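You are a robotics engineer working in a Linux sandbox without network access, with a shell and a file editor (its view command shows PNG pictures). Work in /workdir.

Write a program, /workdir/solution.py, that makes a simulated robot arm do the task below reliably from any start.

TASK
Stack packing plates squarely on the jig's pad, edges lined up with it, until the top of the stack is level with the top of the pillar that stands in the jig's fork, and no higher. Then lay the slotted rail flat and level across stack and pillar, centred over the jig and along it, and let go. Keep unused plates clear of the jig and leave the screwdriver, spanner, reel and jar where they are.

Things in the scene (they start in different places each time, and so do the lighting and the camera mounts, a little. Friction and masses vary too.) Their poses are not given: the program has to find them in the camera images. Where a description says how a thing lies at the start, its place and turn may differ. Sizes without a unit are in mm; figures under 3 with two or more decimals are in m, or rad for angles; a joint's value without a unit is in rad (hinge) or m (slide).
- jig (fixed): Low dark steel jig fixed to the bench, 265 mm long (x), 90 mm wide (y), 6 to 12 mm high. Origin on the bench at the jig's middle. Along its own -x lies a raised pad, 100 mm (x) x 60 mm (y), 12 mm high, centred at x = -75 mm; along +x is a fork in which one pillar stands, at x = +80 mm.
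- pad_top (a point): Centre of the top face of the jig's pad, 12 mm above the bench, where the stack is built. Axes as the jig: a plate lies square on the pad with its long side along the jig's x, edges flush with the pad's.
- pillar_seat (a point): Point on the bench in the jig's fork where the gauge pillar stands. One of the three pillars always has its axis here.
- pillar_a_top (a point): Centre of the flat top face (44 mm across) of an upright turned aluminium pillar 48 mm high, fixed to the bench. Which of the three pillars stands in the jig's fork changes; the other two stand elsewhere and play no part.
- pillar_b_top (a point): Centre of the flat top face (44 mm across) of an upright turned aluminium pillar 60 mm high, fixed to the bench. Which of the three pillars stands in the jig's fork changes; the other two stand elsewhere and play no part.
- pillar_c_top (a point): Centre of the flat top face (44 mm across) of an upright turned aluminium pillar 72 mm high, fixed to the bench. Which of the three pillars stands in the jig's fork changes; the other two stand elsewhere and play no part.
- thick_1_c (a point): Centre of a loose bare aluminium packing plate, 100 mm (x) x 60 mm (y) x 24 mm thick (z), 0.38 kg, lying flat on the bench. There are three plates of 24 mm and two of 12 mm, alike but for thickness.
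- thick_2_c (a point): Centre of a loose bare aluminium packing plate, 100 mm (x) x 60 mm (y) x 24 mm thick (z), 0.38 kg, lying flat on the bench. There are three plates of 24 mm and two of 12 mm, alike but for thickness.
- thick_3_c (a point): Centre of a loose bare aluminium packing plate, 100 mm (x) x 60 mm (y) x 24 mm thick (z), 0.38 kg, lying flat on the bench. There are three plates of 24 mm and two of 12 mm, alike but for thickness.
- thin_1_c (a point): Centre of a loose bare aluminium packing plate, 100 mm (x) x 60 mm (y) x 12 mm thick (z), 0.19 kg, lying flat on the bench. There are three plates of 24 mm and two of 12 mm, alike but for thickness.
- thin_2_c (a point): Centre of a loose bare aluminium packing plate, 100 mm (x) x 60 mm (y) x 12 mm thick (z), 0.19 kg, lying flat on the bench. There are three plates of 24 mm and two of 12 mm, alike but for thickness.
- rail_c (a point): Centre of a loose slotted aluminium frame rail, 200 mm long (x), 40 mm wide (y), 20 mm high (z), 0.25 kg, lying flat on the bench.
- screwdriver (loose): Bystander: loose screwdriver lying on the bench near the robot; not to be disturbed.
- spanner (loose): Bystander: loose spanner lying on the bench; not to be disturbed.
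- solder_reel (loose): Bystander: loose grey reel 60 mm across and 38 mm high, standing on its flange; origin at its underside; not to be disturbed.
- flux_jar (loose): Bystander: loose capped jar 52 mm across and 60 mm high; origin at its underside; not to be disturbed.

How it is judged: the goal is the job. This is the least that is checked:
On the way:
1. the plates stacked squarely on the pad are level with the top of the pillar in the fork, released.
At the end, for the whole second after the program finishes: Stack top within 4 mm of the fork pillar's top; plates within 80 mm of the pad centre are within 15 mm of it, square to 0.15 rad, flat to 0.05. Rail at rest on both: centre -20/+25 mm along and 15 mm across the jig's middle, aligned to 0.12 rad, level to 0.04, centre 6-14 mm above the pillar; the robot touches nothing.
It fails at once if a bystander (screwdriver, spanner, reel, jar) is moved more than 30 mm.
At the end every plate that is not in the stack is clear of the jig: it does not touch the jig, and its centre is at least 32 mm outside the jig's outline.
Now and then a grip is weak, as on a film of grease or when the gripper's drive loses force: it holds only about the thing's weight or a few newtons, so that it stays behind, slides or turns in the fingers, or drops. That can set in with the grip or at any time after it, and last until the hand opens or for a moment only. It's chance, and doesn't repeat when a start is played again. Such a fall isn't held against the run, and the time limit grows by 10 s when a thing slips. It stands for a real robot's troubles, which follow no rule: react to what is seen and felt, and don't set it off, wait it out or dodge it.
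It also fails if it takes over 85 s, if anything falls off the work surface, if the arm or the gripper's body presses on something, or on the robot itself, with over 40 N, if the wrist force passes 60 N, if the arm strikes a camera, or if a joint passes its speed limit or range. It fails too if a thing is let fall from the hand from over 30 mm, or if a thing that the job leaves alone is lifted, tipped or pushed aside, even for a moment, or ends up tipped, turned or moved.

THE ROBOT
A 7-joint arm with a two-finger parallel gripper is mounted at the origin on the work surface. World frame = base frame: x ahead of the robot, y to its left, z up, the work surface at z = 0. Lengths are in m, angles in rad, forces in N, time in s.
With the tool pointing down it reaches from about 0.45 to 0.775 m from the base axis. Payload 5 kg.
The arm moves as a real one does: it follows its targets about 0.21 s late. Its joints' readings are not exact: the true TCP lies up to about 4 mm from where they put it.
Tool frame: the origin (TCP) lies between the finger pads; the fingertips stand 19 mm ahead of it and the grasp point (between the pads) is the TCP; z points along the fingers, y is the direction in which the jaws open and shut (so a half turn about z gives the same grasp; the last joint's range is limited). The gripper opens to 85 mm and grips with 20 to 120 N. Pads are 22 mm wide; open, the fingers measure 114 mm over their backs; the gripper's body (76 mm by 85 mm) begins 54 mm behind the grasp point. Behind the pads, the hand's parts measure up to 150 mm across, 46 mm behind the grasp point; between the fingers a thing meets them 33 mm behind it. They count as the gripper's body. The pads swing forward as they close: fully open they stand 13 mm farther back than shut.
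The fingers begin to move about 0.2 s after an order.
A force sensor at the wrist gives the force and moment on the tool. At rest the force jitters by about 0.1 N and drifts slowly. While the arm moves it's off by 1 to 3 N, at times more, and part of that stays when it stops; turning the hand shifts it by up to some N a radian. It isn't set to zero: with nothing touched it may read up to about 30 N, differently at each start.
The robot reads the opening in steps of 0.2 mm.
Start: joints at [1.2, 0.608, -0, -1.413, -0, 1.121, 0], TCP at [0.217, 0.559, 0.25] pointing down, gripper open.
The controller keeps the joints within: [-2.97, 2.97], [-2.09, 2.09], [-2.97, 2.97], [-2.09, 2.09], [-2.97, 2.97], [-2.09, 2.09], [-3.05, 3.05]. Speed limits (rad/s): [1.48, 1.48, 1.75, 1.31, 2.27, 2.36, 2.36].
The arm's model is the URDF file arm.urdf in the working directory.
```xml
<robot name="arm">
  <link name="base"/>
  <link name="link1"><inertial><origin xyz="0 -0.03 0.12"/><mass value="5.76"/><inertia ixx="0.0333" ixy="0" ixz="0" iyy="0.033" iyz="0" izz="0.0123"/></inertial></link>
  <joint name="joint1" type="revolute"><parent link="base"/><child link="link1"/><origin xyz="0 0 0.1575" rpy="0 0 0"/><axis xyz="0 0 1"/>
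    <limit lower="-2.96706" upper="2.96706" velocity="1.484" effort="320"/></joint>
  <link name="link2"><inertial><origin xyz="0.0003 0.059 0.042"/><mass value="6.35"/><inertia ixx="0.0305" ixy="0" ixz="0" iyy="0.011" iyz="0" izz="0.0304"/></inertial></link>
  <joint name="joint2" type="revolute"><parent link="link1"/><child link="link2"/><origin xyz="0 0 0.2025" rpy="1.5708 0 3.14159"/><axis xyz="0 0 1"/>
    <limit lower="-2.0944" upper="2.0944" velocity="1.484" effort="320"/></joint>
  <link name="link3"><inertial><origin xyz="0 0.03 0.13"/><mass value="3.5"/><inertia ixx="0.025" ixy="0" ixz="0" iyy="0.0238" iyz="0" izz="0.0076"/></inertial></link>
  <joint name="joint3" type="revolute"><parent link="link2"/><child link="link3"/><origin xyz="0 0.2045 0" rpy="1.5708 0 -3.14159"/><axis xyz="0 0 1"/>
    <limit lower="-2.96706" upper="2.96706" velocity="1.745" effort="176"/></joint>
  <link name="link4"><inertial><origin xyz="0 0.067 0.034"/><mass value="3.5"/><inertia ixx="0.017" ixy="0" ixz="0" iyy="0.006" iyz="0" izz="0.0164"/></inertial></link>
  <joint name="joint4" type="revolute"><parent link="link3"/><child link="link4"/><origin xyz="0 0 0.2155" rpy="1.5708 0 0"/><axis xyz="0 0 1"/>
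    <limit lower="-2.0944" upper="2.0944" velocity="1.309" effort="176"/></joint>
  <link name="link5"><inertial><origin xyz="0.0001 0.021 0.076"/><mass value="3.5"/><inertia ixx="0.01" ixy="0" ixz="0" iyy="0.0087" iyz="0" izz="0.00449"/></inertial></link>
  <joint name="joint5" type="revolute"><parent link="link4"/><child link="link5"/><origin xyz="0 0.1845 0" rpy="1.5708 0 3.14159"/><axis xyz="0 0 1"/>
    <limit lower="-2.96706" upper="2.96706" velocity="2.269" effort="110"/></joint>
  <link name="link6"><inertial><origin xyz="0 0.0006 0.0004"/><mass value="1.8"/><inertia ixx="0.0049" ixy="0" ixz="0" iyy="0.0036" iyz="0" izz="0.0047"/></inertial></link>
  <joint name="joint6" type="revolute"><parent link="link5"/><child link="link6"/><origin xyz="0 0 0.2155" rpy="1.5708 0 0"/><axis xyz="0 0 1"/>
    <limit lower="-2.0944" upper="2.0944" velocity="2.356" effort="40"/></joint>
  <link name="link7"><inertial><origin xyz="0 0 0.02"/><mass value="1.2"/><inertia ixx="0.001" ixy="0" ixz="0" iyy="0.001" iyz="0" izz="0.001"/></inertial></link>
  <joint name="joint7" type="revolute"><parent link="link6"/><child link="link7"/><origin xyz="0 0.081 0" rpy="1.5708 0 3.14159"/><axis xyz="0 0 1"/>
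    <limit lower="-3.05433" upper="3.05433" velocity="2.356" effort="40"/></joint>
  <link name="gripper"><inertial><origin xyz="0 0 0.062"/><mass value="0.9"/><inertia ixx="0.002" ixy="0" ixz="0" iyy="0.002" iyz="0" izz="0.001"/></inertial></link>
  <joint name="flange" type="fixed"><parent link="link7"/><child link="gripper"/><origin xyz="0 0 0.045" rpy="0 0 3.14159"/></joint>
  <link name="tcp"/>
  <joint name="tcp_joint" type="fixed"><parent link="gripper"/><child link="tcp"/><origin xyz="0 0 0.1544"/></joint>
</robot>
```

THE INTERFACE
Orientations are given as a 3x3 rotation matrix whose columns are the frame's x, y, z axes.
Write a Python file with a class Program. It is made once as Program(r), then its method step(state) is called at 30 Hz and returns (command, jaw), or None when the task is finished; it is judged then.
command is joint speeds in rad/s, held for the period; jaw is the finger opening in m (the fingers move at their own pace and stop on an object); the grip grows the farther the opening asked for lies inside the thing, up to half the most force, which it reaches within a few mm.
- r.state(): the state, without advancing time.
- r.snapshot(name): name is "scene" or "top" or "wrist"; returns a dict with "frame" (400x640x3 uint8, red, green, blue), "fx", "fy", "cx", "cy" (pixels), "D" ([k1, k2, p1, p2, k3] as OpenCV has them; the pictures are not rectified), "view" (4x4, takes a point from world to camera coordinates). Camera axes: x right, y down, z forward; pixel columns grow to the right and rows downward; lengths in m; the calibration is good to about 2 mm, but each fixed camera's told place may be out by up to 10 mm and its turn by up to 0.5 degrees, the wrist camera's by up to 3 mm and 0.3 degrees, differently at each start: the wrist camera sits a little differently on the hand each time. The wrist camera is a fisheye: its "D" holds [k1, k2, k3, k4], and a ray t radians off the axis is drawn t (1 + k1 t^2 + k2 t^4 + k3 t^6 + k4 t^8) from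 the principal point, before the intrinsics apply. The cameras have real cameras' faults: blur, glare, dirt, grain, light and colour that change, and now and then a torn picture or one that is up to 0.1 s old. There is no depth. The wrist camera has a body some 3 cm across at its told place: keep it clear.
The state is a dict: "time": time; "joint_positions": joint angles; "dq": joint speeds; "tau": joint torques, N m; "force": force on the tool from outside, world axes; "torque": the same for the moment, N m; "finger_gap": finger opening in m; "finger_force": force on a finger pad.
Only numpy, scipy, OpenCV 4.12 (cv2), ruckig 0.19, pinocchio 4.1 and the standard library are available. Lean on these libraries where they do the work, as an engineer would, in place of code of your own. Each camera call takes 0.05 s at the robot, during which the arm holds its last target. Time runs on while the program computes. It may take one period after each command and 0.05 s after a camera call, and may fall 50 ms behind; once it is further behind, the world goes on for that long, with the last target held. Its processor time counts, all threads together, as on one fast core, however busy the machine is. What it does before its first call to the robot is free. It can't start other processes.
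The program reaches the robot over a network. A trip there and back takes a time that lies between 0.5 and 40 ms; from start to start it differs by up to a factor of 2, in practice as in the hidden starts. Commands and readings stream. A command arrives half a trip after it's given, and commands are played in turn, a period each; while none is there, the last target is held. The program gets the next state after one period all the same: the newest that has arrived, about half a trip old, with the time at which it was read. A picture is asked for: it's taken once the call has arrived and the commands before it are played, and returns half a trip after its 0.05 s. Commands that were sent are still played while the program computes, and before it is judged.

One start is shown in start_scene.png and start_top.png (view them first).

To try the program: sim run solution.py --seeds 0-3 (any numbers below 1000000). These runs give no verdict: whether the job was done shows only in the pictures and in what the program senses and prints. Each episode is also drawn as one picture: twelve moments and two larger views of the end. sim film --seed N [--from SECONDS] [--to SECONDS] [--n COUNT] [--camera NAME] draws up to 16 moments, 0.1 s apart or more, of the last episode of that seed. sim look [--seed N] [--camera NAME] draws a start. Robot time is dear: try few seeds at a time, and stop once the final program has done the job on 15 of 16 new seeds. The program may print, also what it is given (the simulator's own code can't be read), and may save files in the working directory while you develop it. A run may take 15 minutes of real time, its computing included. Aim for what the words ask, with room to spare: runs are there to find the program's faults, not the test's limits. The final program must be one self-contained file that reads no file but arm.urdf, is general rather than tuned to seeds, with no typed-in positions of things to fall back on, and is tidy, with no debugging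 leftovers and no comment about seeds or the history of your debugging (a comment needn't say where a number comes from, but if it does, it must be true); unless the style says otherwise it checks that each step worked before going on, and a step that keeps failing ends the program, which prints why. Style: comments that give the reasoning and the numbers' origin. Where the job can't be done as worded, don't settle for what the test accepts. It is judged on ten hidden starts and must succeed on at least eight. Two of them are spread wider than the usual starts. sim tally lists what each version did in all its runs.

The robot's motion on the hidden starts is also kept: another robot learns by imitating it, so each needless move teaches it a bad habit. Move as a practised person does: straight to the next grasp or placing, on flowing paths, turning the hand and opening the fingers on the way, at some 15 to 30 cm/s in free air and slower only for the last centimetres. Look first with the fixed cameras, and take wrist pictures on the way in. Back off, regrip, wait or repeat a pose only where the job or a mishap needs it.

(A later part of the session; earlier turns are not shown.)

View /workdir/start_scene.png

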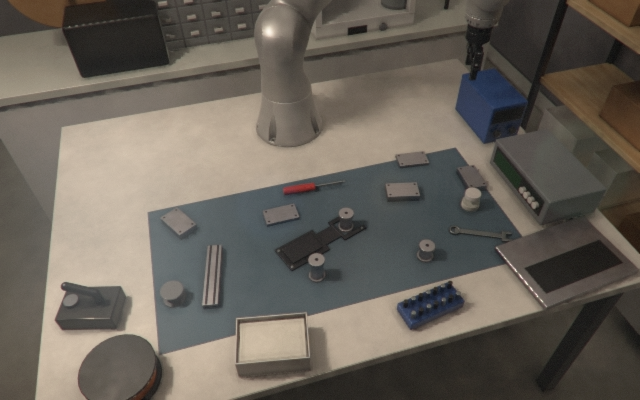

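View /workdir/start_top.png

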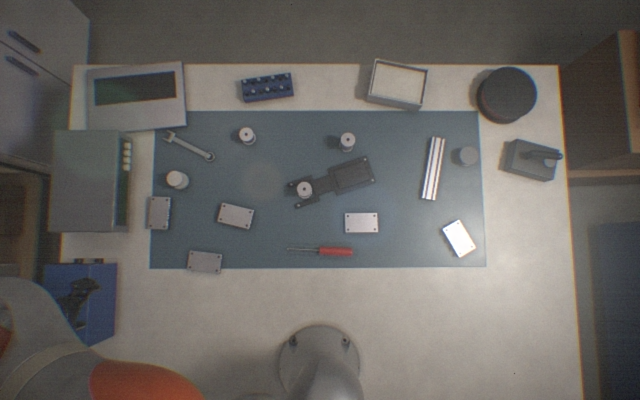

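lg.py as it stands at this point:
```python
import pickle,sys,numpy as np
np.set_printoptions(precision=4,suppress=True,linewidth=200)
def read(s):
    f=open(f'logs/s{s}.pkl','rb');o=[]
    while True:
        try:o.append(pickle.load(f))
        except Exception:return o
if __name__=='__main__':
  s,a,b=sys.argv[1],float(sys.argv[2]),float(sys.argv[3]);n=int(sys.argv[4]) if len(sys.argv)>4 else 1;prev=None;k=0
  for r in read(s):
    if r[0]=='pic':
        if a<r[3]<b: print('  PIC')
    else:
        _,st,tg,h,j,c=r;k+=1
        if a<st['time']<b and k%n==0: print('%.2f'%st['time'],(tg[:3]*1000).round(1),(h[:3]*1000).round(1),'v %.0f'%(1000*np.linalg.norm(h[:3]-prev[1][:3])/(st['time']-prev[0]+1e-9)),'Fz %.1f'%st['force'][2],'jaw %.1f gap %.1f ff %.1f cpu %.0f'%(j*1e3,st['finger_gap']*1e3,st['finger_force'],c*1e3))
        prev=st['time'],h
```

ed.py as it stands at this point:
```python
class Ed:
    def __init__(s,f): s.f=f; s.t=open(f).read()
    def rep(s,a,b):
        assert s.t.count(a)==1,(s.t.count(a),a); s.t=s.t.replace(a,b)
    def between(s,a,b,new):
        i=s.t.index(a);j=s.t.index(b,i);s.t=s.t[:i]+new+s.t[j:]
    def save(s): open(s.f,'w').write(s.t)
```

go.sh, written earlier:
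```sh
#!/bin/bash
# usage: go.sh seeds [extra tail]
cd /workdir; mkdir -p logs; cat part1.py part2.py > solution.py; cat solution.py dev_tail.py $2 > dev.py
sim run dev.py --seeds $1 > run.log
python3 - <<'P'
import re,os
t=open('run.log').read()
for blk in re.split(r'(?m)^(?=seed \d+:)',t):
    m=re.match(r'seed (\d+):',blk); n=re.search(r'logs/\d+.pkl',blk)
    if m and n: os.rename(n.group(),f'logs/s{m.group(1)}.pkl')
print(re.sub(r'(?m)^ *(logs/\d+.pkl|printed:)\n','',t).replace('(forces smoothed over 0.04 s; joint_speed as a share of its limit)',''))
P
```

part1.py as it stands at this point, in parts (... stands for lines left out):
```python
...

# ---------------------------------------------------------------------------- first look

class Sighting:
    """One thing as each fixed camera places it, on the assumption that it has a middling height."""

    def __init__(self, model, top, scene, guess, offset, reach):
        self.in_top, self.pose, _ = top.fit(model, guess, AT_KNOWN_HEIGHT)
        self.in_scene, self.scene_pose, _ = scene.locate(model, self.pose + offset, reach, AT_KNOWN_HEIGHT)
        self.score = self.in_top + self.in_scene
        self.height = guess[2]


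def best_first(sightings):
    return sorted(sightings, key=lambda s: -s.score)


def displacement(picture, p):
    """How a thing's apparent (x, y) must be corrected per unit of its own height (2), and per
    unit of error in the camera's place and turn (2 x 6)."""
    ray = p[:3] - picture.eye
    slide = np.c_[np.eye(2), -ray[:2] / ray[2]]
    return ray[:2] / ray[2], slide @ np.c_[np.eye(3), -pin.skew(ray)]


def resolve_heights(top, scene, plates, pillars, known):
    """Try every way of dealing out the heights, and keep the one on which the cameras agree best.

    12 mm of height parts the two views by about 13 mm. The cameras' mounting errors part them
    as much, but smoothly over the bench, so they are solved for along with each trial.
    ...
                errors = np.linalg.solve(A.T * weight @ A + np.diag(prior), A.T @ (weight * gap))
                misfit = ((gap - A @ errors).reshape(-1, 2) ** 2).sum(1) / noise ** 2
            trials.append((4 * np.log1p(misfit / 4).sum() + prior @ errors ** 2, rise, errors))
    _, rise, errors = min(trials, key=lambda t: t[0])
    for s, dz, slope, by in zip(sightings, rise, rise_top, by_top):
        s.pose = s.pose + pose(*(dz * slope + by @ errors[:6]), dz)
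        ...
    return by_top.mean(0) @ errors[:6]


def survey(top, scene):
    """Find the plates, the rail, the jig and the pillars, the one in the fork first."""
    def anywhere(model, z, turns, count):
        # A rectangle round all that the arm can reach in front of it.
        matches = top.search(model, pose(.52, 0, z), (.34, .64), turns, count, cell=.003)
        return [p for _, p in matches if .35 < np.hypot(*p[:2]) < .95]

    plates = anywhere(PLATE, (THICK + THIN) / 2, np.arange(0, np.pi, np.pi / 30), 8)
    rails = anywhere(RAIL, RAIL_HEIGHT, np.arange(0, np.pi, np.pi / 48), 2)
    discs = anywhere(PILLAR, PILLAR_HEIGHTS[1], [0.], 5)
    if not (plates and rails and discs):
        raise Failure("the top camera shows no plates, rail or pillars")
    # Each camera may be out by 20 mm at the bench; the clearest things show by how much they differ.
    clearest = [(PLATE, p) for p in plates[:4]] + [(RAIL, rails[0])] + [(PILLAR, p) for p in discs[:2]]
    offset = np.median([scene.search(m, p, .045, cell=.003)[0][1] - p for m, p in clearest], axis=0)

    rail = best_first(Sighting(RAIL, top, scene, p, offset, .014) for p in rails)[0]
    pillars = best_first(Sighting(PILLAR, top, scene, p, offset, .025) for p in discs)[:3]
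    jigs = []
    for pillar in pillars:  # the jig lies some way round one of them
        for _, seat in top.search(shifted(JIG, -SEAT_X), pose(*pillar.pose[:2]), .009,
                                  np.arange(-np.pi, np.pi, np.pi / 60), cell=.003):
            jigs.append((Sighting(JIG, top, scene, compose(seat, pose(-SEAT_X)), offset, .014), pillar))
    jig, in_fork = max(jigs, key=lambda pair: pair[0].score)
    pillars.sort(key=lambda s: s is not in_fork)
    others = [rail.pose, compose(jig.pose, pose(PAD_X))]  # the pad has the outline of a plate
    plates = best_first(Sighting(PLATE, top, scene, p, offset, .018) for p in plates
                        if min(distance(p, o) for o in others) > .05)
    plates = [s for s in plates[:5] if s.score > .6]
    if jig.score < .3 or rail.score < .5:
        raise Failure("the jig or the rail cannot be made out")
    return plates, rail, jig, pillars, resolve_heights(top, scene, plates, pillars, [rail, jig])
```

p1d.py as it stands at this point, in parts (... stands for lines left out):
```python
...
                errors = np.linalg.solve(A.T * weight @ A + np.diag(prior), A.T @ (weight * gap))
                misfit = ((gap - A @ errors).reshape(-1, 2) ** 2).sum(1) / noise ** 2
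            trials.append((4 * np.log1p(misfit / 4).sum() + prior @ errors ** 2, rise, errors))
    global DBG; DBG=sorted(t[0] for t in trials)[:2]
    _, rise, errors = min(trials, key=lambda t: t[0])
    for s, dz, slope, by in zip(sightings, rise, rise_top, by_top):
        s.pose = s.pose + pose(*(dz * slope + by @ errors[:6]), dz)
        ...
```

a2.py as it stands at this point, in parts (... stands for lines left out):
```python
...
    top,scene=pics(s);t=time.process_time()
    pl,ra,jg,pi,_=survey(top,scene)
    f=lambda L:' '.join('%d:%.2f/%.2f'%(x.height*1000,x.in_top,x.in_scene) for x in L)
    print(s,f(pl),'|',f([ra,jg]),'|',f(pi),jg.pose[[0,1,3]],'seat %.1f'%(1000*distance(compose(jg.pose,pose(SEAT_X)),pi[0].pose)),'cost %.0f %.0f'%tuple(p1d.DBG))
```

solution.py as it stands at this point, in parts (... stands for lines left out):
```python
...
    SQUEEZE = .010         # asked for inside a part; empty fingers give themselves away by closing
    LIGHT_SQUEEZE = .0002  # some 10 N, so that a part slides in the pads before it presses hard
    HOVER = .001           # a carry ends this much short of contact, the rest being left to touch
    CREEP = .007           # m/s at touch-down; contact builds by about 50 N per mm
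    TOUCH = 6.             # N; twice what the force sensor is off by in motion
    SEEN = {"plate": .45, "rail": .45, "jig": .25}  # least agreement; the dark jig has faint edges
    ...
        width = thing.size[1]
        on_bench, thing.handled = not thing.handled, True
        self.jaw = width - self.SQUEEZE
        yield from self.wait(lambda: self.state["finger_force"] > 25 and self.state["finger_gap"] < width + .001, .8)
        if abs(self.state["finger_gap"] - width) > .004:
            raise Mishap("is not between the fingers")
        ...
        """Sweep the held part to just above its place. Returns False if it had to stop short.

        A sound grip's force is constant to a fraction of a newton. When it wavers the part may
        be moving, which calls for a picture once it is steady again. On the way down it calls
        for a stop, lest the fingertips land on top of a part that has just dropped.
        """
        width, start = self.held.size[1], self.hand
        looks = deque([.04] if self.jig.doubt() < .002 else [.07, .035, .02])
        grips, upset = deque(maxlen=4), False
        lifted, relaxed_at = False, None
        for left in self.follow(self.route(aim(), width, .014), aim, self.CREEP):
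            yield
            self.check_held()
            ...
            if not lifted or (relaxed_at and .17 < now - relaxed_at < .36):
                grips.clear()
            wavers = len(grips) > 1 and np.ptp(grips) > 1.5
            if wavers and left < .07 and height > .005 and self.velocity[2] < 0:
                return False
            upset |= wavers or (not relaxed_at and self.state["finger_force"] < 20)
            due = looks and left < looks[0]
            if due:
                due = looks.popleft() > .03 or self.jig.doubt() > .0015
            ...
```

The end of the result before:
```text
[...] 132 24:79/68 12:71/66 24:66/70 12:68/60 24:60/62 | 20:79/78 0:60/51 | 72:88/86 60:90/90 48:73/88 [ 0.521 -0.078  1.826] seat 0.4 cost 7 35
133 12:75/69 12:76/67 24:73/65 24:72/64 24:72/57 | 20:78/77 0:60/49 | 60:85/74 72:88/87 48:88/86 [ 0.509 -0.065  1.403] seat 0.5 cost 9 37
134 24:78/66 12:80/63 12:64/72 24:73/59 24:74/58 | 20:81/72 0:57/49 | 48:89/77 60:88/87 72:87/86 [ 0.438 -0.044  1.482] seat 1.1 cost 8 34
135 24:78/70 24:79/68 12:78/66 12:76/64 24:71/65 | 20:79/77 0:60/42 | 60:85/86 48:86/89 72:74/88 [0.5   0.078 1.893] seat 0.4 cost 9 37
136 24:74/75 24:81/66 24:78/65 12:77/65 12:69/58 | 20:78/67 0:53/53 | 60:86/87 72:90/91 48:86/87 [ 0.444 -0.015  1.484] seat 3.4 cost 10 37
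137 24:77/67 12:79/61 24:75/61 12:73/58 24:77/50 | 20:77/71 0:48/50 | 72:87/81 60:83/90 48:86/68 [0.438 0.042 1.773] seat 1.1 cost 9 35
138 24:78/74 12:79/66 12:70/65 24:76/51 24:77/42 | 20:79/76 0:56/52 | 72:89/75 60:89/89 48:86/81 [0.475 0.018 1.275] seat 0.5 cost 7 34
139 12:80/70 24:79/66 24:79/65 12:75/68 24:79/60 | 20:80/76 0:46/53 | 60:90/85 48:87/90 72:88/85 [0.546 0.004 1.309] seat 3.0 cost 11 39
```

```bash
cd /workdir; python3 - <<'E'
from a2 import *
top,sc=pics(102);pl,ra,jg,pi,_=survey(top,sc);print(ra.pose,ra.scene_pose)
o=[]
for P,p in((top,ra.pose),(sc,ra.scene_pose)):
    im=cv2.resize(P.shot['frame'].astype(np.uint8)[90:340,100:540,::-1],None,fx=3,fy=3,interpolation=cv2.INTER_CUBIC)
    for u in P.project(apply(matrix(p),RAIL[:,:3])): cv2.circle(im,(int((u[0]-99.5)*3),int((u[1]-89.5)*3)),1,(0,0,255),-1)
    o.append(im)
cv2.imwrite('a.png',np.vstack(o))
E
./go.sh 102,107,113,118,20,121 | grep -v "hidden\| pick \| held "
```

View /workdir/a.png

```text
[ 0.52   0.605  0.02   3.125 -0.    -0.   ] [ 0.484  0.593  0.02   3.161 -0.    -0.   ]
seed 102: stopped at 24.05 s: the force at the wrist passed 60 N (24.05 s, 0.51 s of it while the program computed)
  peaks : {'wrist_N': 81.01, 'joint_speed': 0.65}
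    0.00 pillar 0.072 jig [ 0.4567 -0.1172  1.331 ] [(0.012, 0.32, -0.28), (0.024, 0.49, 0.38), (0.024, 0.37, 0.26), (0.012, 0.47, -0.51), (0.024, 0.35, 0.4)]
    2.21  obs plate True 0.85 meas [ 2.  -1.9 -4.1  4.2] doubt 1.3 z 0.115
    7.59  placed err [-0.   0.2 -0.8 -0.9] touch dz -1.0 Fmax 23
    14.47  placed err [-0.1 -0.1 -1.   4.6] touch dz -0.7 Fmax 25
    20.18  placed err [-0.7 -0.1 -0.9 16.6] touch dz -1.3 Fmax 16
    23.94  obs rail False 0.42 meas [37.1  1.7  0.9 -5. ] doubt 5.0 z 0.120
seed 107: ran (25.77 s, 0.7 s of it while the program computed)
  peaks : {'wrist_N': 28.83, 'joint_speed': 0.64}
    0.00 pillar 0.048 jig [ 0.6525 -0.0952  1.8829] [(0.024, 0.5, 0.19), (0.024, 0.62, 0.26), (0.012, 0.41, -0.46), (0.024, 0.34, -0.3), (0.012, 0.35, 0.38)]
    7.94  placed err [-0.1  0.1  0.6  0.6] touch dz -0.3 Fmax 14
    14.32  placed err [-0.2  0.  -0.3  4.4] touch dz -1.1 Fmax 15
    17.2 s: the rail has slipped from the fingers.
    17.73  cpu 0.16
    17.73  find False [ 0.5474 -0.2917  0.0168  1.4975 -0.     -0.    ] spot [ 0.5502 -0.288   0.0514] hand [ 0.5771 -0.2487  0.0945  1.5877]
    19.22  cpu 0.11
    19.22  find True [ 0.5489 -0.292   0.0167  1.5004  0.      0.    ] spot [ 0.5502 -0.288   0.0514] hand [ 0.5504 -0.2878  0.1403  1.59  ]
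    23.48  placed err [ 0.4 -0.   0.3 -1.4] touch dz -0.6 Fmax 20
    Done: 2 plates and the rail on the 48 mm pillar.
seed 113: ran (21.98 s, 0.47 s of it while the program computed)
  peaks : {'wrist_N': 21.88, 'joint_speed': 0.45}
    0.00 pillar 0.06 jig [0.4198 0.0872 1.6468] [(0.024, 0.56, 0.23), (0.024, 0.54, 0.39), (0.024, 0.45, -0.42), (0.012, 0.42, -0.3), (0.012, 0.37, 0.35)]
    6.0 s: the grip on the plate wavers.
    7.78  placed err [-0.1 -0.2 -0.2  3.2] touch dz 1.0 Fmax 21
    13.34  placed err [-0.1  0.3 -1.1 -0.2] touch dz -2.1 Fmax 22
    19.67  placed err [-0.   0.1 -0.1 -0.8] touch dz -1.4 Fmax 19
    Done: 2 plates and the rail on the 60 mm pillar.
seed 118: ran (24.87 s, 0.56 s of it while the program computed)
  peaks : {'wrist_N': 24.78, 'joint_speed': 0.49}
    0.00 pillar 0.06 jig [ 0.4397 -0.0636  1.7102] [(0.024, 0.48, 0.3), (0.012, 0.35, -0.23), (0.012, 0.63, 0.23), (0.024, 0.31, 0.29), (0.024, 0.46, -0.49)]
    7.48  placed err [ 0.2  0.  -0.1 -2. ] touch dz -1.3 Fmax 25
    11.3 s: the plate has slipped from the fingers.
    11.83  cpu 0.08
    11.83  find True [ 0.4612 -0.4892  0.0216  2.6149  0.     -0.    ] spot [ 0.4626 -0.4828  0.0476] hand [ 0.4768 -0.4296  0.0746 -0.1726]
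    15.8 s: the plate has shifted in the fingers.
    15.82   in hand [ 0.7 -0.4  3.9 -0.1 38.3  0. ] 0.83
    17.15  placed err [ 1.2  0.5 -0.6 -4. ] touch dz -1.0 Fmax 25
    22.57  placed err [-0.4  0.1  0.2  1.2] touch dz -0.9 Fmax 21
    Done: 2 plates and the rail on the 60 mm pillar.
seed 20: ran (26.25 s, 0.47 s of it while the program computed)
  peaks : {'wrist_N': 27.17, 'joint_speed': 0.64}
    0.00 pillar 0.072 jig [ 0.4862 -0.0984  1.2978] [(0.024, 0.41, -0.32), (0.024, 0.47, 0.18), (0.024, 0.55, 0.34), (0.012, 0.52, -0.5), (0.012, 0.41, 0.33)]
    7.45  placed err [ 0.4  0.4  0.6 -1.8] touch dz -0.7 Fmax 14
    12.41  placed err [-0.1 -0.4 -1.7  7.6] touch dz -2.3 Fmax 23
    14.28  obs plate True 0.85 meas [-0.4 -3.8  0.9  7.7] doubt 1.4 z 0.083
    18.68  placed err [ 0.  -0.6 -1.1  9.4] touch dz -1.6 Fmax 23
    23.93  placed err [-0.2 -0.2 -0.8  0.5] touch dz -1.6 Fmax 19
    Done: 3 plates and the rail on the 72 mm pillar.
seed 121: ran (26.15 s, 0.47 s of it while the program computed)
  peaks : {'wrist_N': 31.03, 'joint_speed': 0.65}
    0.00 pillar 0.072 jig [0.4425 0.0311 1.6348] [(0.024, 0.4, -0.36), (0.024, 0.46, 0.23), (0.012, 0.37, 0.31), (0.012, 0.31, -0.28), (0.024, 0.48, 0.42)]
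    5.75  obs jig True 0.52 meas [  0.2  -4.2  -2.5 -19.1] doubt 1.2 z 0.091
    6.98  placed err [1.2 0.6 1.  3.3] touch dz -0.5 Fmax 13
    8.58  obs plate True 0.88 meas [-1.6 -4.5  0.4 13.3] doubt 1.3 z 0.086
    12.85  placed err [-0.1  0.3  0.3 -0.4] touch dz -1.1 Fmax 22
    14.58  obs plate True 0.72 meas [-1.8 -5.2 -1.7 -6.3] doubt 1.5 z 0.084
    18.88  placed err [-0.6 -0.  -0.7  1.9] touch dz -1.8 Fmax 22
    23.83  placed err [-0.6 -0.1  0.1 -0.1] touch dz -0.7 Fmax 18
    Done: 3 plates and the rail on the 72 mm pillar.
seed 20 drawn, picture: /workdir/pics/film_87_20.png
seed 102 drawn, picture: /workdir/pics/film_87_102.png
seed 107 drawn, picture: /workdir/pics/film_87_107.png
seed 113 drawn, picture: /workdir/pics/film_87_113.png
seed 118 drawn, picture: /workdir/pics/film_87_118.png
seed 121 drawn, picture: /workdir/pics/film_87_121.png
6 run
```

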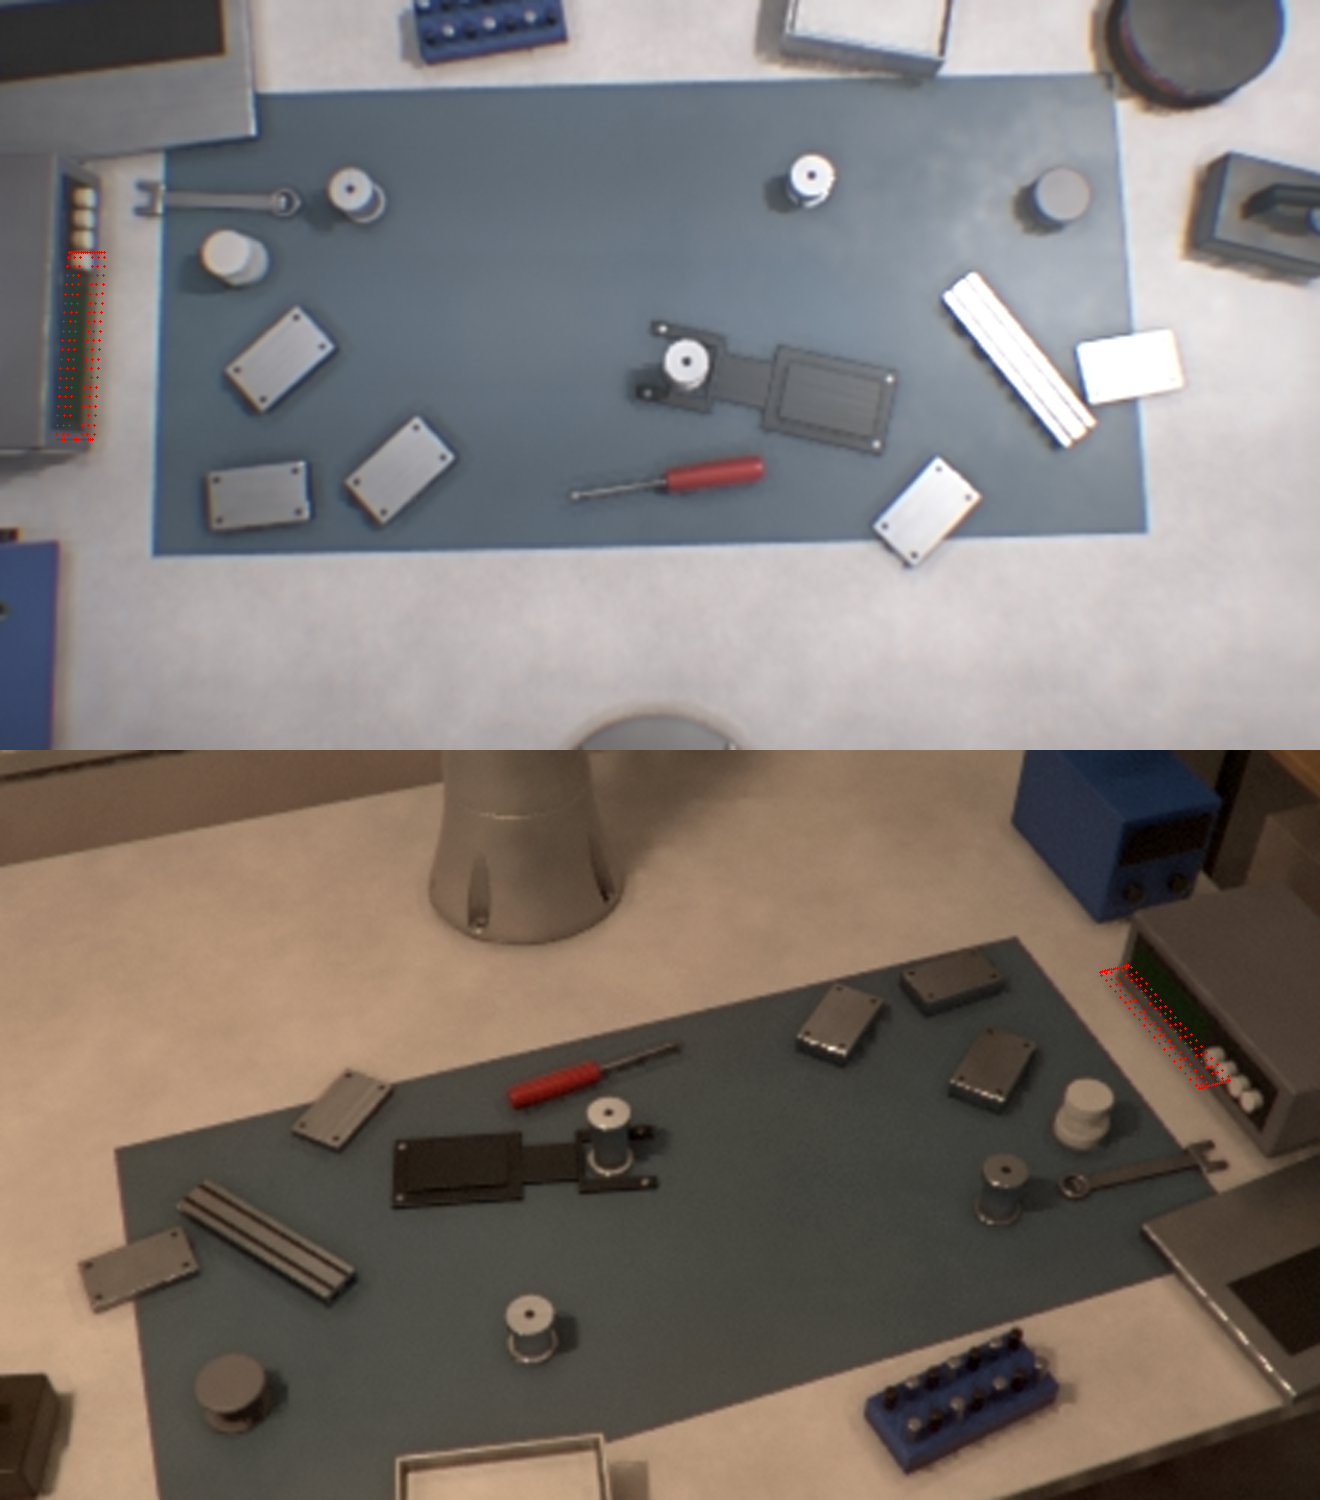

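```bash
cd /workdir; python3 lg.py 113 5.7 6.5 | cut -c1-130; python3 lg.py 118 15.5 16.0 | cut -c1-130;  python3 - <<'E'
from ed import Ed
e=Ed('part1.py')
e.between("class Sighting:","def displacement(",'''class Sighting:
    """One thing as each fixed camera places it, on the assumption that it has a middling height.

    guess is in the top camera's terms, offset is how the scene camera's differ, and slack is
    how far the thing's unknown height may part the two beyond that.
    """

    def __init__(self, model, top, scene, guess, offset, slack):
        self.in_top, self.pose, _ = top.locate(model, guess, slack, AT_KNOWN_HEIGHT)
        self.in_scene, self.scene_pose, _ = scene.locate(model, self.pose + offset, slack, AT_KNOWN_HEIGHT)
        # Something else that only looks like it is mostly not at this height, so the views part.
        self.score = self.in_top + self.in_scene - 30 * max(0, distance(self.pose + offset, self.scene_pose) - slack)
        self.height = guess[2]


def distinct(items, pose_of_item=lambda p: p, apart=.035):
    """Drop those that repeat an earlier one."""
    kept = []
    for item in items:
        if all(distance(pose_of_item(item), pose_of_item(k)) > apart for k in kept):
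            kept.append(item)
    return kept


''')
e.between("def survey(","    jigs = []",'''def survey(top, scene):
    """Find the plates, the rail, the jig and the pillars, the one in the fork first."""
    def anywhere(picture, model, z, turns, count):
        # The search covers a rectangle round all that the arm can reach in front of it.
        return [p for _, p in picture.search(model, pose(.52, 0, z), (.34, .64), turns, count, cell=.003)]

    kinds = [(PLATE, (THICK + THIN) / 2, np.arange(0, np.pi, np.pi / 30), 7),
             (RAIL, RAIL_HEIGHT, np.arange(0, np.pi, np.pi / 48), 4),
             (PILLAR, PILLAR_HEIGHTS[1], [0.], 4)]
    from_top, from_scene = ([anywhere(picture, *kind) for kind in kinds] for picture in (top, scene))
    # Each camera may be out by 20 mm at the bench; the clearest things show by how much they differ.
    clearest = [(PLATE, p) for p in from_top[0][:4]] + [(PILLAR, p) for p in from_top[2][:3]]
    offset = np.median([match - p for model, p in clearest
                        for _, match in scene.search(model, p, .045, cell=.003)], axis=0)

    def sightings(kind, slack):
        """Glare can hide a thing from either camera, so both put candidates forward. Best first."""
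        guesses = distinct(from_top[kind] + [p - offset for p in from_scene[kind]], apart=.02)
        found = [Sighting(kinds[kind][0], top, scene, p, offset, slack) for p in guesses]
        return distinct(sorted(found, key=lambda s: -s.score), lambda s: s.pose)

    plates, rail, pillars = sightings(0, .018), sightings(1, .012)[0], sightings(2, .027)[:3]
''')
e.between("    others = [rail.pose","    return plates, rail, jig",'''    others = [rail.pose, compose(jig.pose, pose(PAD_X))]  # the pad has the outline of a plate
    plates = [s for s in plates if s.score > .8 and min(distance(s.pose, o) for o in others) > .045][:5]
    if jig.score < .45 or rail.score < .9:
        raise Failure("the fixed cameras cannot make out the jig or the rail")
''')
e.save()
e=Ed('part2.py')
e.rep('''        be moving, which calls for a picture once it is steady again. On the way down it calls
        for a stop, lest the fingertips land on top of a part that has just dropped.
''','''        be moving, which calls for a picture once it is steady again. On the way down it calls
        for a stop, lest the fingertips land on top of a part that has just dropped; so does a
        grip that gives way at lift-off, while the part has not far to fall.
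''')
e.rep("        lifted, relaxed_at = False, None\n","        lifted, relaxed_at, began_firm = False, None, self.state[\"finger_force\"] > self.FIRM\n")
e.rep('''            if wavers and left < .07 and height > .005 and self.velocity[2] < 0:
                return False
            upset |= wavers or (not relaxed_at and self.state["finger_force"] < 20)
''','''            weak = not relaxed_at and self.state["finger_force"] < self.FIRM
            if wavers and left < .07 and height > .005 and self.velocity[2] < 0:
                return False
            if weak and began_firm and distance(self.hand, start) < .01:
                return False
            upset |= wavers or weak
''')
e.rep('self.state["finger_force"] > 25 and','self.state["finger_force"] > self.FIRM and')
e.rep("    CREEP = .007 ","    FIRM = 25.             # N on a pad; a sound grip gives about 60\n    CREEP = .007 ")
e.save()
t=open('part1.py').read().replace("    _, rise, errors = min(trials","    global DBG; DBG=sorted(t[0] for t in trials)[:2]\n    _, rise, errors = min(trials").replace("    others = [rail.pose","    global RUN; RUN=(sorted(s.score for s in plates)[::-1][4:6],[s.score for s in sightings(1,.012) if distance(s.pose,rail.pose)>.1 or s is rail or s.score==rail.score][:2],[s.score for s in sightings(2,.027)][2:4],sorted(j[0].score for j in jigs)[::-1][:2])\n    others = [rail.pose")
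open('p1d.py','w').write(t)
E
cat > a10.py <<'E'
from a2 import *
for s in list(range(16))+list(range(100,140)):
    pl,ra,jg,pi,_=survey(*pics(s))
    print(s,len(pl),' | '.join(' '.join('%.2f'%x for x in r) for r in p1d.RUN),'cost %.0f %.0f'%tuple(p1d.DBG),ra.pose[:2])
E
OMP_NUM_THREADS=1 python3 a10.py
```

```text
5.72 [441.1  27.3  98. ] [477.8  80.  118.4] v 269 Fz -8.3 jaw 50.0 gap 58.9 ff 64.8 cpu 0
5.75 [436.8  22.1  93.1] [473.3  72.5 116.6] v 269 Fz -8.2 jaw 50.0 gap 58.9 ff 64.8 cpu 1
  PIC
5.78 [433.2  18.   87.8] [468.7  65.1 114.4] v 269 Fz -6.5 jaw 50.0 gap 58.9 ff 64.9 cpu 34
5.88 [430.3  15.1  82.3] [454.7  44.6 105.7] v 263 Fz -6.2 jaw 50.0 gap 58.9 ff 64.8 cpu 0
5.92 [428.1  13.3  76.5] [450.6  39.2 102.8] v 221 Fz -6.5 jaw 50.0 gap 58.9 ff 64.8 cpu 0
5.95 [426.5  12.5  70.4] [447.2  34.7 100.2] v 186 Fz -5.8 jaw 50.0 gap 58.9 ff 64.8 cpu 0
5.98 [425.1  11.8 101.5] [444.1  30.8  97.5] v 171 Fz -4.4 jaw 50.0 gap 59.5 ff 32.2 cpu 0
6.02 [423.9  11.2 101.5] [441.2  27.2  94.3] v 168 Fz -4.7 jaw 50.0 gap 59.5 ff 24.2 cpu 0
6.05 [423.   10.7 101.5] [438.4  24.   90.6] v 169 Fz -7.6 jaw 50.0 gap 58.5 ff 73.5 cpu 0
6.08 [422.3  10.3 101.5] [435.7  21.3  87.3] v 152 Fz -12.1 jaw 50.0 gap 58.5 ff 73.5 cpu 0
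6.12 [421.9  10.1 101.5] [433.1  19.   86.4] v 107 Fz -12.8 jaw 50.0 gap 58.5 ff 73.5 cpu 0
6.15 [421.6  10.  101.5] [430.8  17.1  87.9] v 98 Fz -8.7 jaw 50.0 gap 58.5 ff 73.5 cpu 1
6.18 [421.6  10.  101.5] [429.1  15.6  90.2] v 99 Fz -7.2 jaw 50.0 gap 58.5 ff 73.5 cpu 0
  PIC
6.22 [421.7  10.  101.1] [427.7  14.3  92.5] v 92 Fz -6.5 jaw 50.0 gap 58.5 ff 73.5 cpu 9
  PIC
6.31 [421.7  10.   99.9] [424.6  11.9  97.3] v 66 Fz -6.3 jaw 50.0 gap 58.5 ff 73.5 cpu 12
6.41 [421.7   9.7  98. ] [422.9  10.8  99.7] v 32 Fz -6.8 jaw 50.0 gap 58.5 ff 73.5 cpu 0
6.44 [421.7   9.3  95.3] [422.6  10.5 100.1] v 17 Fz -7.0 jaw 50.0 gap 58.5 ff 73.5 cpu 0
6.47 [421.8   9.1  91.8] [422.3  10.4 100.3] v 11 Fz -6.7 jaw 50.0 gap 58.5 ff 73.5 cpu 0
15.52 [ 475.7 -204.6   87.2] [ 485.  -258.8   87.7] v 226 Fz 4.0 jaw 50.0 gap 58.9 ff 65.1 cpu 1
15.55 [ 474.  -197.4   86.8] [ 484.1 -251.3   87.8] v 226 Fz 3.2 jaw 50.0 gap 58.9 ff 65.1 cpu 0
15.58 [ 472.2 -190.2   86.2] [ 483.1 -243.8   87.7] v 226 Fz 2.8 jaw 50.0 gap 58.9 ff 65.1 cpu 0
15.62 [ 470.2 -183.1   85.6] [ 481.9 -236.4   87.7] v 225 Fz 3.2 jaw 50.0 gap 58.9 ff 65.1 cpu 0
15.65 [ 468.2 -176.1   84.8] [ 480.7 -229.    87.5] v 225 Fz 2.5 jaw 50.0 gap 58.9 ff 65.1 cpu 0
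15.68 [ 466.2 -169.5   83.9] [ 479.4 -221.7   87.3] v 225 Fz 2.8 jaw 50.0 gap 58.9 ff 65.1 cpu 0
15.72 [ 464.3 -163.4   82.8] [ 477.9 -214.3   87.1] v 224 Fz 3.7 jaw 50.0 gap 58.9 ff 65.1 cpu 0
15.75 [ 462.5 -158.1   81.7] [ 476.3 -207.1   86.7] v 224 Fz 3.1 jaw 50.0 gap 58.9 ff 65.1 cpu 1
15.78 [ 460.8 -153.3   80.4] [ 474.7 -199.9   86.2] v 222 Fz 3.2 jaw 50.0 gap 58.9 ff 65.1 cpu 0
  PIC
15.82 [ 459.3 -149.3   79. ] [ 472.9 -192.8   85.7] v 219 Fz 3.0 jaw 50.0 gap 58.9 ff 65.2 cpu 23
15.92 [ 458.  -145.8   77.4] [ 467.5 -173.5   83.4] v 201 Fz 3.9 jaw 50.0 gap 58.9 ff 65.1 cpu 0
15.95 [ 456.9 -143.1   75.5] [ 466.  -168.6   82.7] v 157 Fz 3.6 jaw 50.0 gap 58.9 ff 65.1 cpu 0
15.98 [ 456.1 -141.4   73.4] [ 464.7 -164.5   82. ] v 131 Fz 3.1 jaw 50.0 gap 58.9 ff 65.1 cpu 1
0 5 1.10 0.62 | 1.55 0.86 | 1.58 1.27 | 0.81 0.27 cost 11 38 [ 0.464 -0.213]
1 5 1.35 0.96 | 1.59 0.82 | 1.63 1.26 | 1.00 0.27 cost 10 37 [ 0.617 -0.245]
2 5 1.12 0.68 | 1.47 0.88 | 1.53 1.36 | 1.12 0.32 cost 11 38 [ 0.561 -0.167]
3 5 1.24 0.66 | 1.51 0.80 | 1.60 1.25 | 1.09 0.19 cost 9 35 [ 0.607 -0.369]
4 5 1.33 0.90 | 1.55 0.79 | 1.66 1.29 | 0.98 0.24 cost 7 35 [ 0.586 -0.241]
5 5 1.31 0.80 | 1.50 0.96 | 1.55 1.30 | 1.04 0.23 cost 10 36 [ 0.534 -0.403]
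6 5 1.34 0.75 | 1.58 0.80 | 1.67 0.52 | 0.93 0.21 cost 5 32 [ 0.542 -0.363]
7 5 1.29 0.64 | 1.55 0.86 | 1.73 1.30 | 0.99 0.27 cost 12 38 [ 0.657 -0.154]
8 5 1.27 0.62 | 1.60 0.88 | 1.58 1.18 | 1.07 0.37 cost 10 37 [ 0.67  -0.229]
9 5 1.26 0.64 | 1.47 0.98 | 1.75 1.07 | 1.10 0.24 cost 11 40 [ 0.538 -0.202]
10 5 1.37 0.87 | 1.59 0.81 | 1.73 0.95 | 1.05 0.30 cost 6 33 [ 0.658 -0.214]
11 5 1.24 0.60 | 1.53 0.83 | 1.63 1.14 | 1.04 0.32 cost 6 33 [ 0.51  -0.357]
12 5 1.28 0.64 | 1.55 0.94 | 1.72 1.17 | 1.09 0.25 cost 8 34 [ 0.542 -0.182]
13 5 1.08 0.60 | 1.54 0.80 | 1.67 1.25 | 0.95 0.22 cost 11 38 [ 0.498 -0.265]
14 5 1.26 0.73 | 1.47 0.82 | 1.40 1.00 | 1.07 0.33 cost 9 36 [ 0.481 -0.286]
15 5 1.11 0.75 | 1.18 0.94 | 1.66 1.10 | 1.11 0.31 cost 7 34 [ 0.596 -0.331]
100 5 1.40 0.60 | 1.58 0.77 | 1.60 1.13 | 0.95 0.34 cost 9 35 [ 0.551 -0.386]
101 5 1.39 0.78 | 1.57 0.89 | 1.51 1.12 | 1.20 0.27 cost 5 32 [ 0.574 -0.317]
102 5 1.22 0.69 | 1.21 0.90 | 1.68 1.26 | 1.08 0.28 cost 14 39 [ 0.477 -0.387]
103 5 1.30 0.63 | 1.61 0.81 | 1.59 1.20 | 0.87 0.31 cost 9 36 [ 0.589 -0.251]
104 5 1.21 0.78 | 1.60 0.89 | 1.67 1.30 | 1.11 0.43 cost 9 37 [ 0.557 -0.234]
105 5 1.12 0.76 | 1.56 0.89 | 1.60 1.32 | 0.88 0.20 cost 17 42 [ 0.68  -0.227]
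106 5 1.18 0.70 | 1.53 0.75 | 1.67 1.33 | 1.17 0.22 cost 9 36 [ 0.625 -0.357]
107 5 1.32 0.68 | 1.37 0.88 | 1.75 0.96 | 0.92 0.35 cost 3 31 [ 0.552 -0.296]
108 5 1.34 0.71 | 1.58 0.93 | 1.72 1.30 | 0.86 0.28 cost 8 35 [ 0.641 -0.188]
109 5 1.31 0.77 | 1.55 0.91 | 1.65 1.24 | 1.15 0.28 cost 12 40 [ 0.615 -0.259]
110 5 1.28 0.69 | 1.44 0.79 | 1.73 1.25 | 1.08 0.18 cost 15 42 [ 0.457 -0.264]
111 5 1.37 0.63 | 1.54 0.84 | 1.49 1.09 | 1.17 0.13 cost 8 35 [ 0.601 -0.325]
112 5 1.21 0.63 | 1.53 0.81 | 1.72 1.23 | 1.03 0.28 cost 11 40 [ 0.579 -0.231]
113 5 1.35 0.93 | 1.40 0.84 | 1.71 1.29 | 0.88 0.27 cost 9 37 [ 0.538 -0.302]
114 5 1.24 0.87 | 1.49 0.82 | 1.41 1.26 | 0.90 0.34 cost 20 46 [ 0.46  -0.301]
115 5 1.27 0.62 | 1.55 0.81 | 1.74 1.33 | 0.85 0.20 cost 10 35 [ 0.587 -0.379]
116 5 1.21 1.04 | 1.63 0.74 | 1.76 1.33 | 0.96 0.34 cost 4 31 [ 0.608 -0.262]
117 5 1.29 0.65 | 1.53 0.82 | 1.64 1.16 | 1.08 0.19 cost 8 35 [ 0.631 -0.298]
118 5 1.28 0.93 | 1.58 1.01 | 1.72 1.25 | 1.06 0.18 cost 9 36 [ 0.523 -0.349]
119 5 1.40 0.75 | 1.55 0.80 | 1.71 1.27 | 1.00 0.36 cost 4 33 [ 0.443 -0.247]
120 5 1.37 0.71 | 1.60 0.76 | 1.63 1.32 | 1.10 0.25 cost 6 35 [ 0.449 -0.223]
121 5 1.26 0.73 | 1.60 0.81 | 1.70 1.28 | 0.85 0.30 cost 5 34 [ 0.521 -0.15 ]
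122 5 1.35 0.53 | 1.58 0.79 | 1.66 1.34 | 0.91 0.31 cost 7 35 [ 0.573 -0.266]
123 5 1.17 0.67 | 1.51 0.86 | 1.70 1.33 | 0.89 0.13 cost 10 37 [ 0.459 -0.302]
124 5 1.24 0.74 | 1.55 0.85 | 1.68 1.17 | 1.11 0.29 cost 14 41 [ 0.616 -0.27 ]
125 5 1.20 0.74 | 1.51 0.85 | 1.70 1.35 | 1.02 0.39 cost 12 39 [ 0.474 -0.179]
126 5 1.18 0.80 | 1.51 0.90 | 1.69 1.25 | 1.00 0.23 cost 11 37 [ 0.624 -0.326]
127 5 1.36 0.70 | 1.50 0.87 | 1.67 1.29 | 0.95 0.26 cost 13 39 [ 0.609 -0.267]
128 5 1.36 0.72 | 1.57 0.78 | 1.72 1.24 | 0.84 0.22 cost 7 34 [ 0.545 -0.384]
129 5 1.35 0.69 | 1.54 0.79 | 1.53 1.18 | 1.02 0.37 cost 8 36 [ 0.587 -0.277]
130 5 1.29 0.77 | 1.49 0.85 | 1.47 1.31 | 0.99 0.33 cost 8 37 [ 0.578 -0.386]
131 5 1.30 0.93 | 1.59 0.88 | 1.67 1.22 | 1.01 0.19 cost 9 36 [ 0.571 -0.228]
132 5 1.23 0.71 | 1.57 0.84 | 1.61 1.33 | 1.11 0.22 cost 7 35 [ 0.598 -0.363]
133 5 1.29 0.90 | 1.55 0.85 | 1.59 1.35 | 1.09 0.23 cost 9 37 [ 0.663 -0.233]
134 5 1.32 0.76 | 1.53 0.77 | 1.66 1.25 | 1.06 0.27 cost 8 33 [ 0.535 -0.307]
135 5 1.36 0.54 | 1.56 0.80 | 1.62 1.31 | 1.02 0.19 cost 9 37 [ 0.544 -0.375]
136 5 1.27 0.96 | 1.44 0.81 | 1.73 1.30 | 1.06 0.28 cost 10 37 [ 0.53  -0.243]
137 5 1.27 0.71 | 1.49 0.86 | 1.54 1.30 | 0.98 0.22 cost 9 35 [ 0.602 -0.272]
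138 5 1.19 0.95 | 1.55 0.89 | 1.64 1.32 | 1.08 0.26 cost 7 34 [ 0.58 -0.16]
139 5 1.39 0.64 | 1.56 0.87 | 1.73 1.21 | 0.99 0.23 cost 11 39 [ 0.613 -0.238]
```

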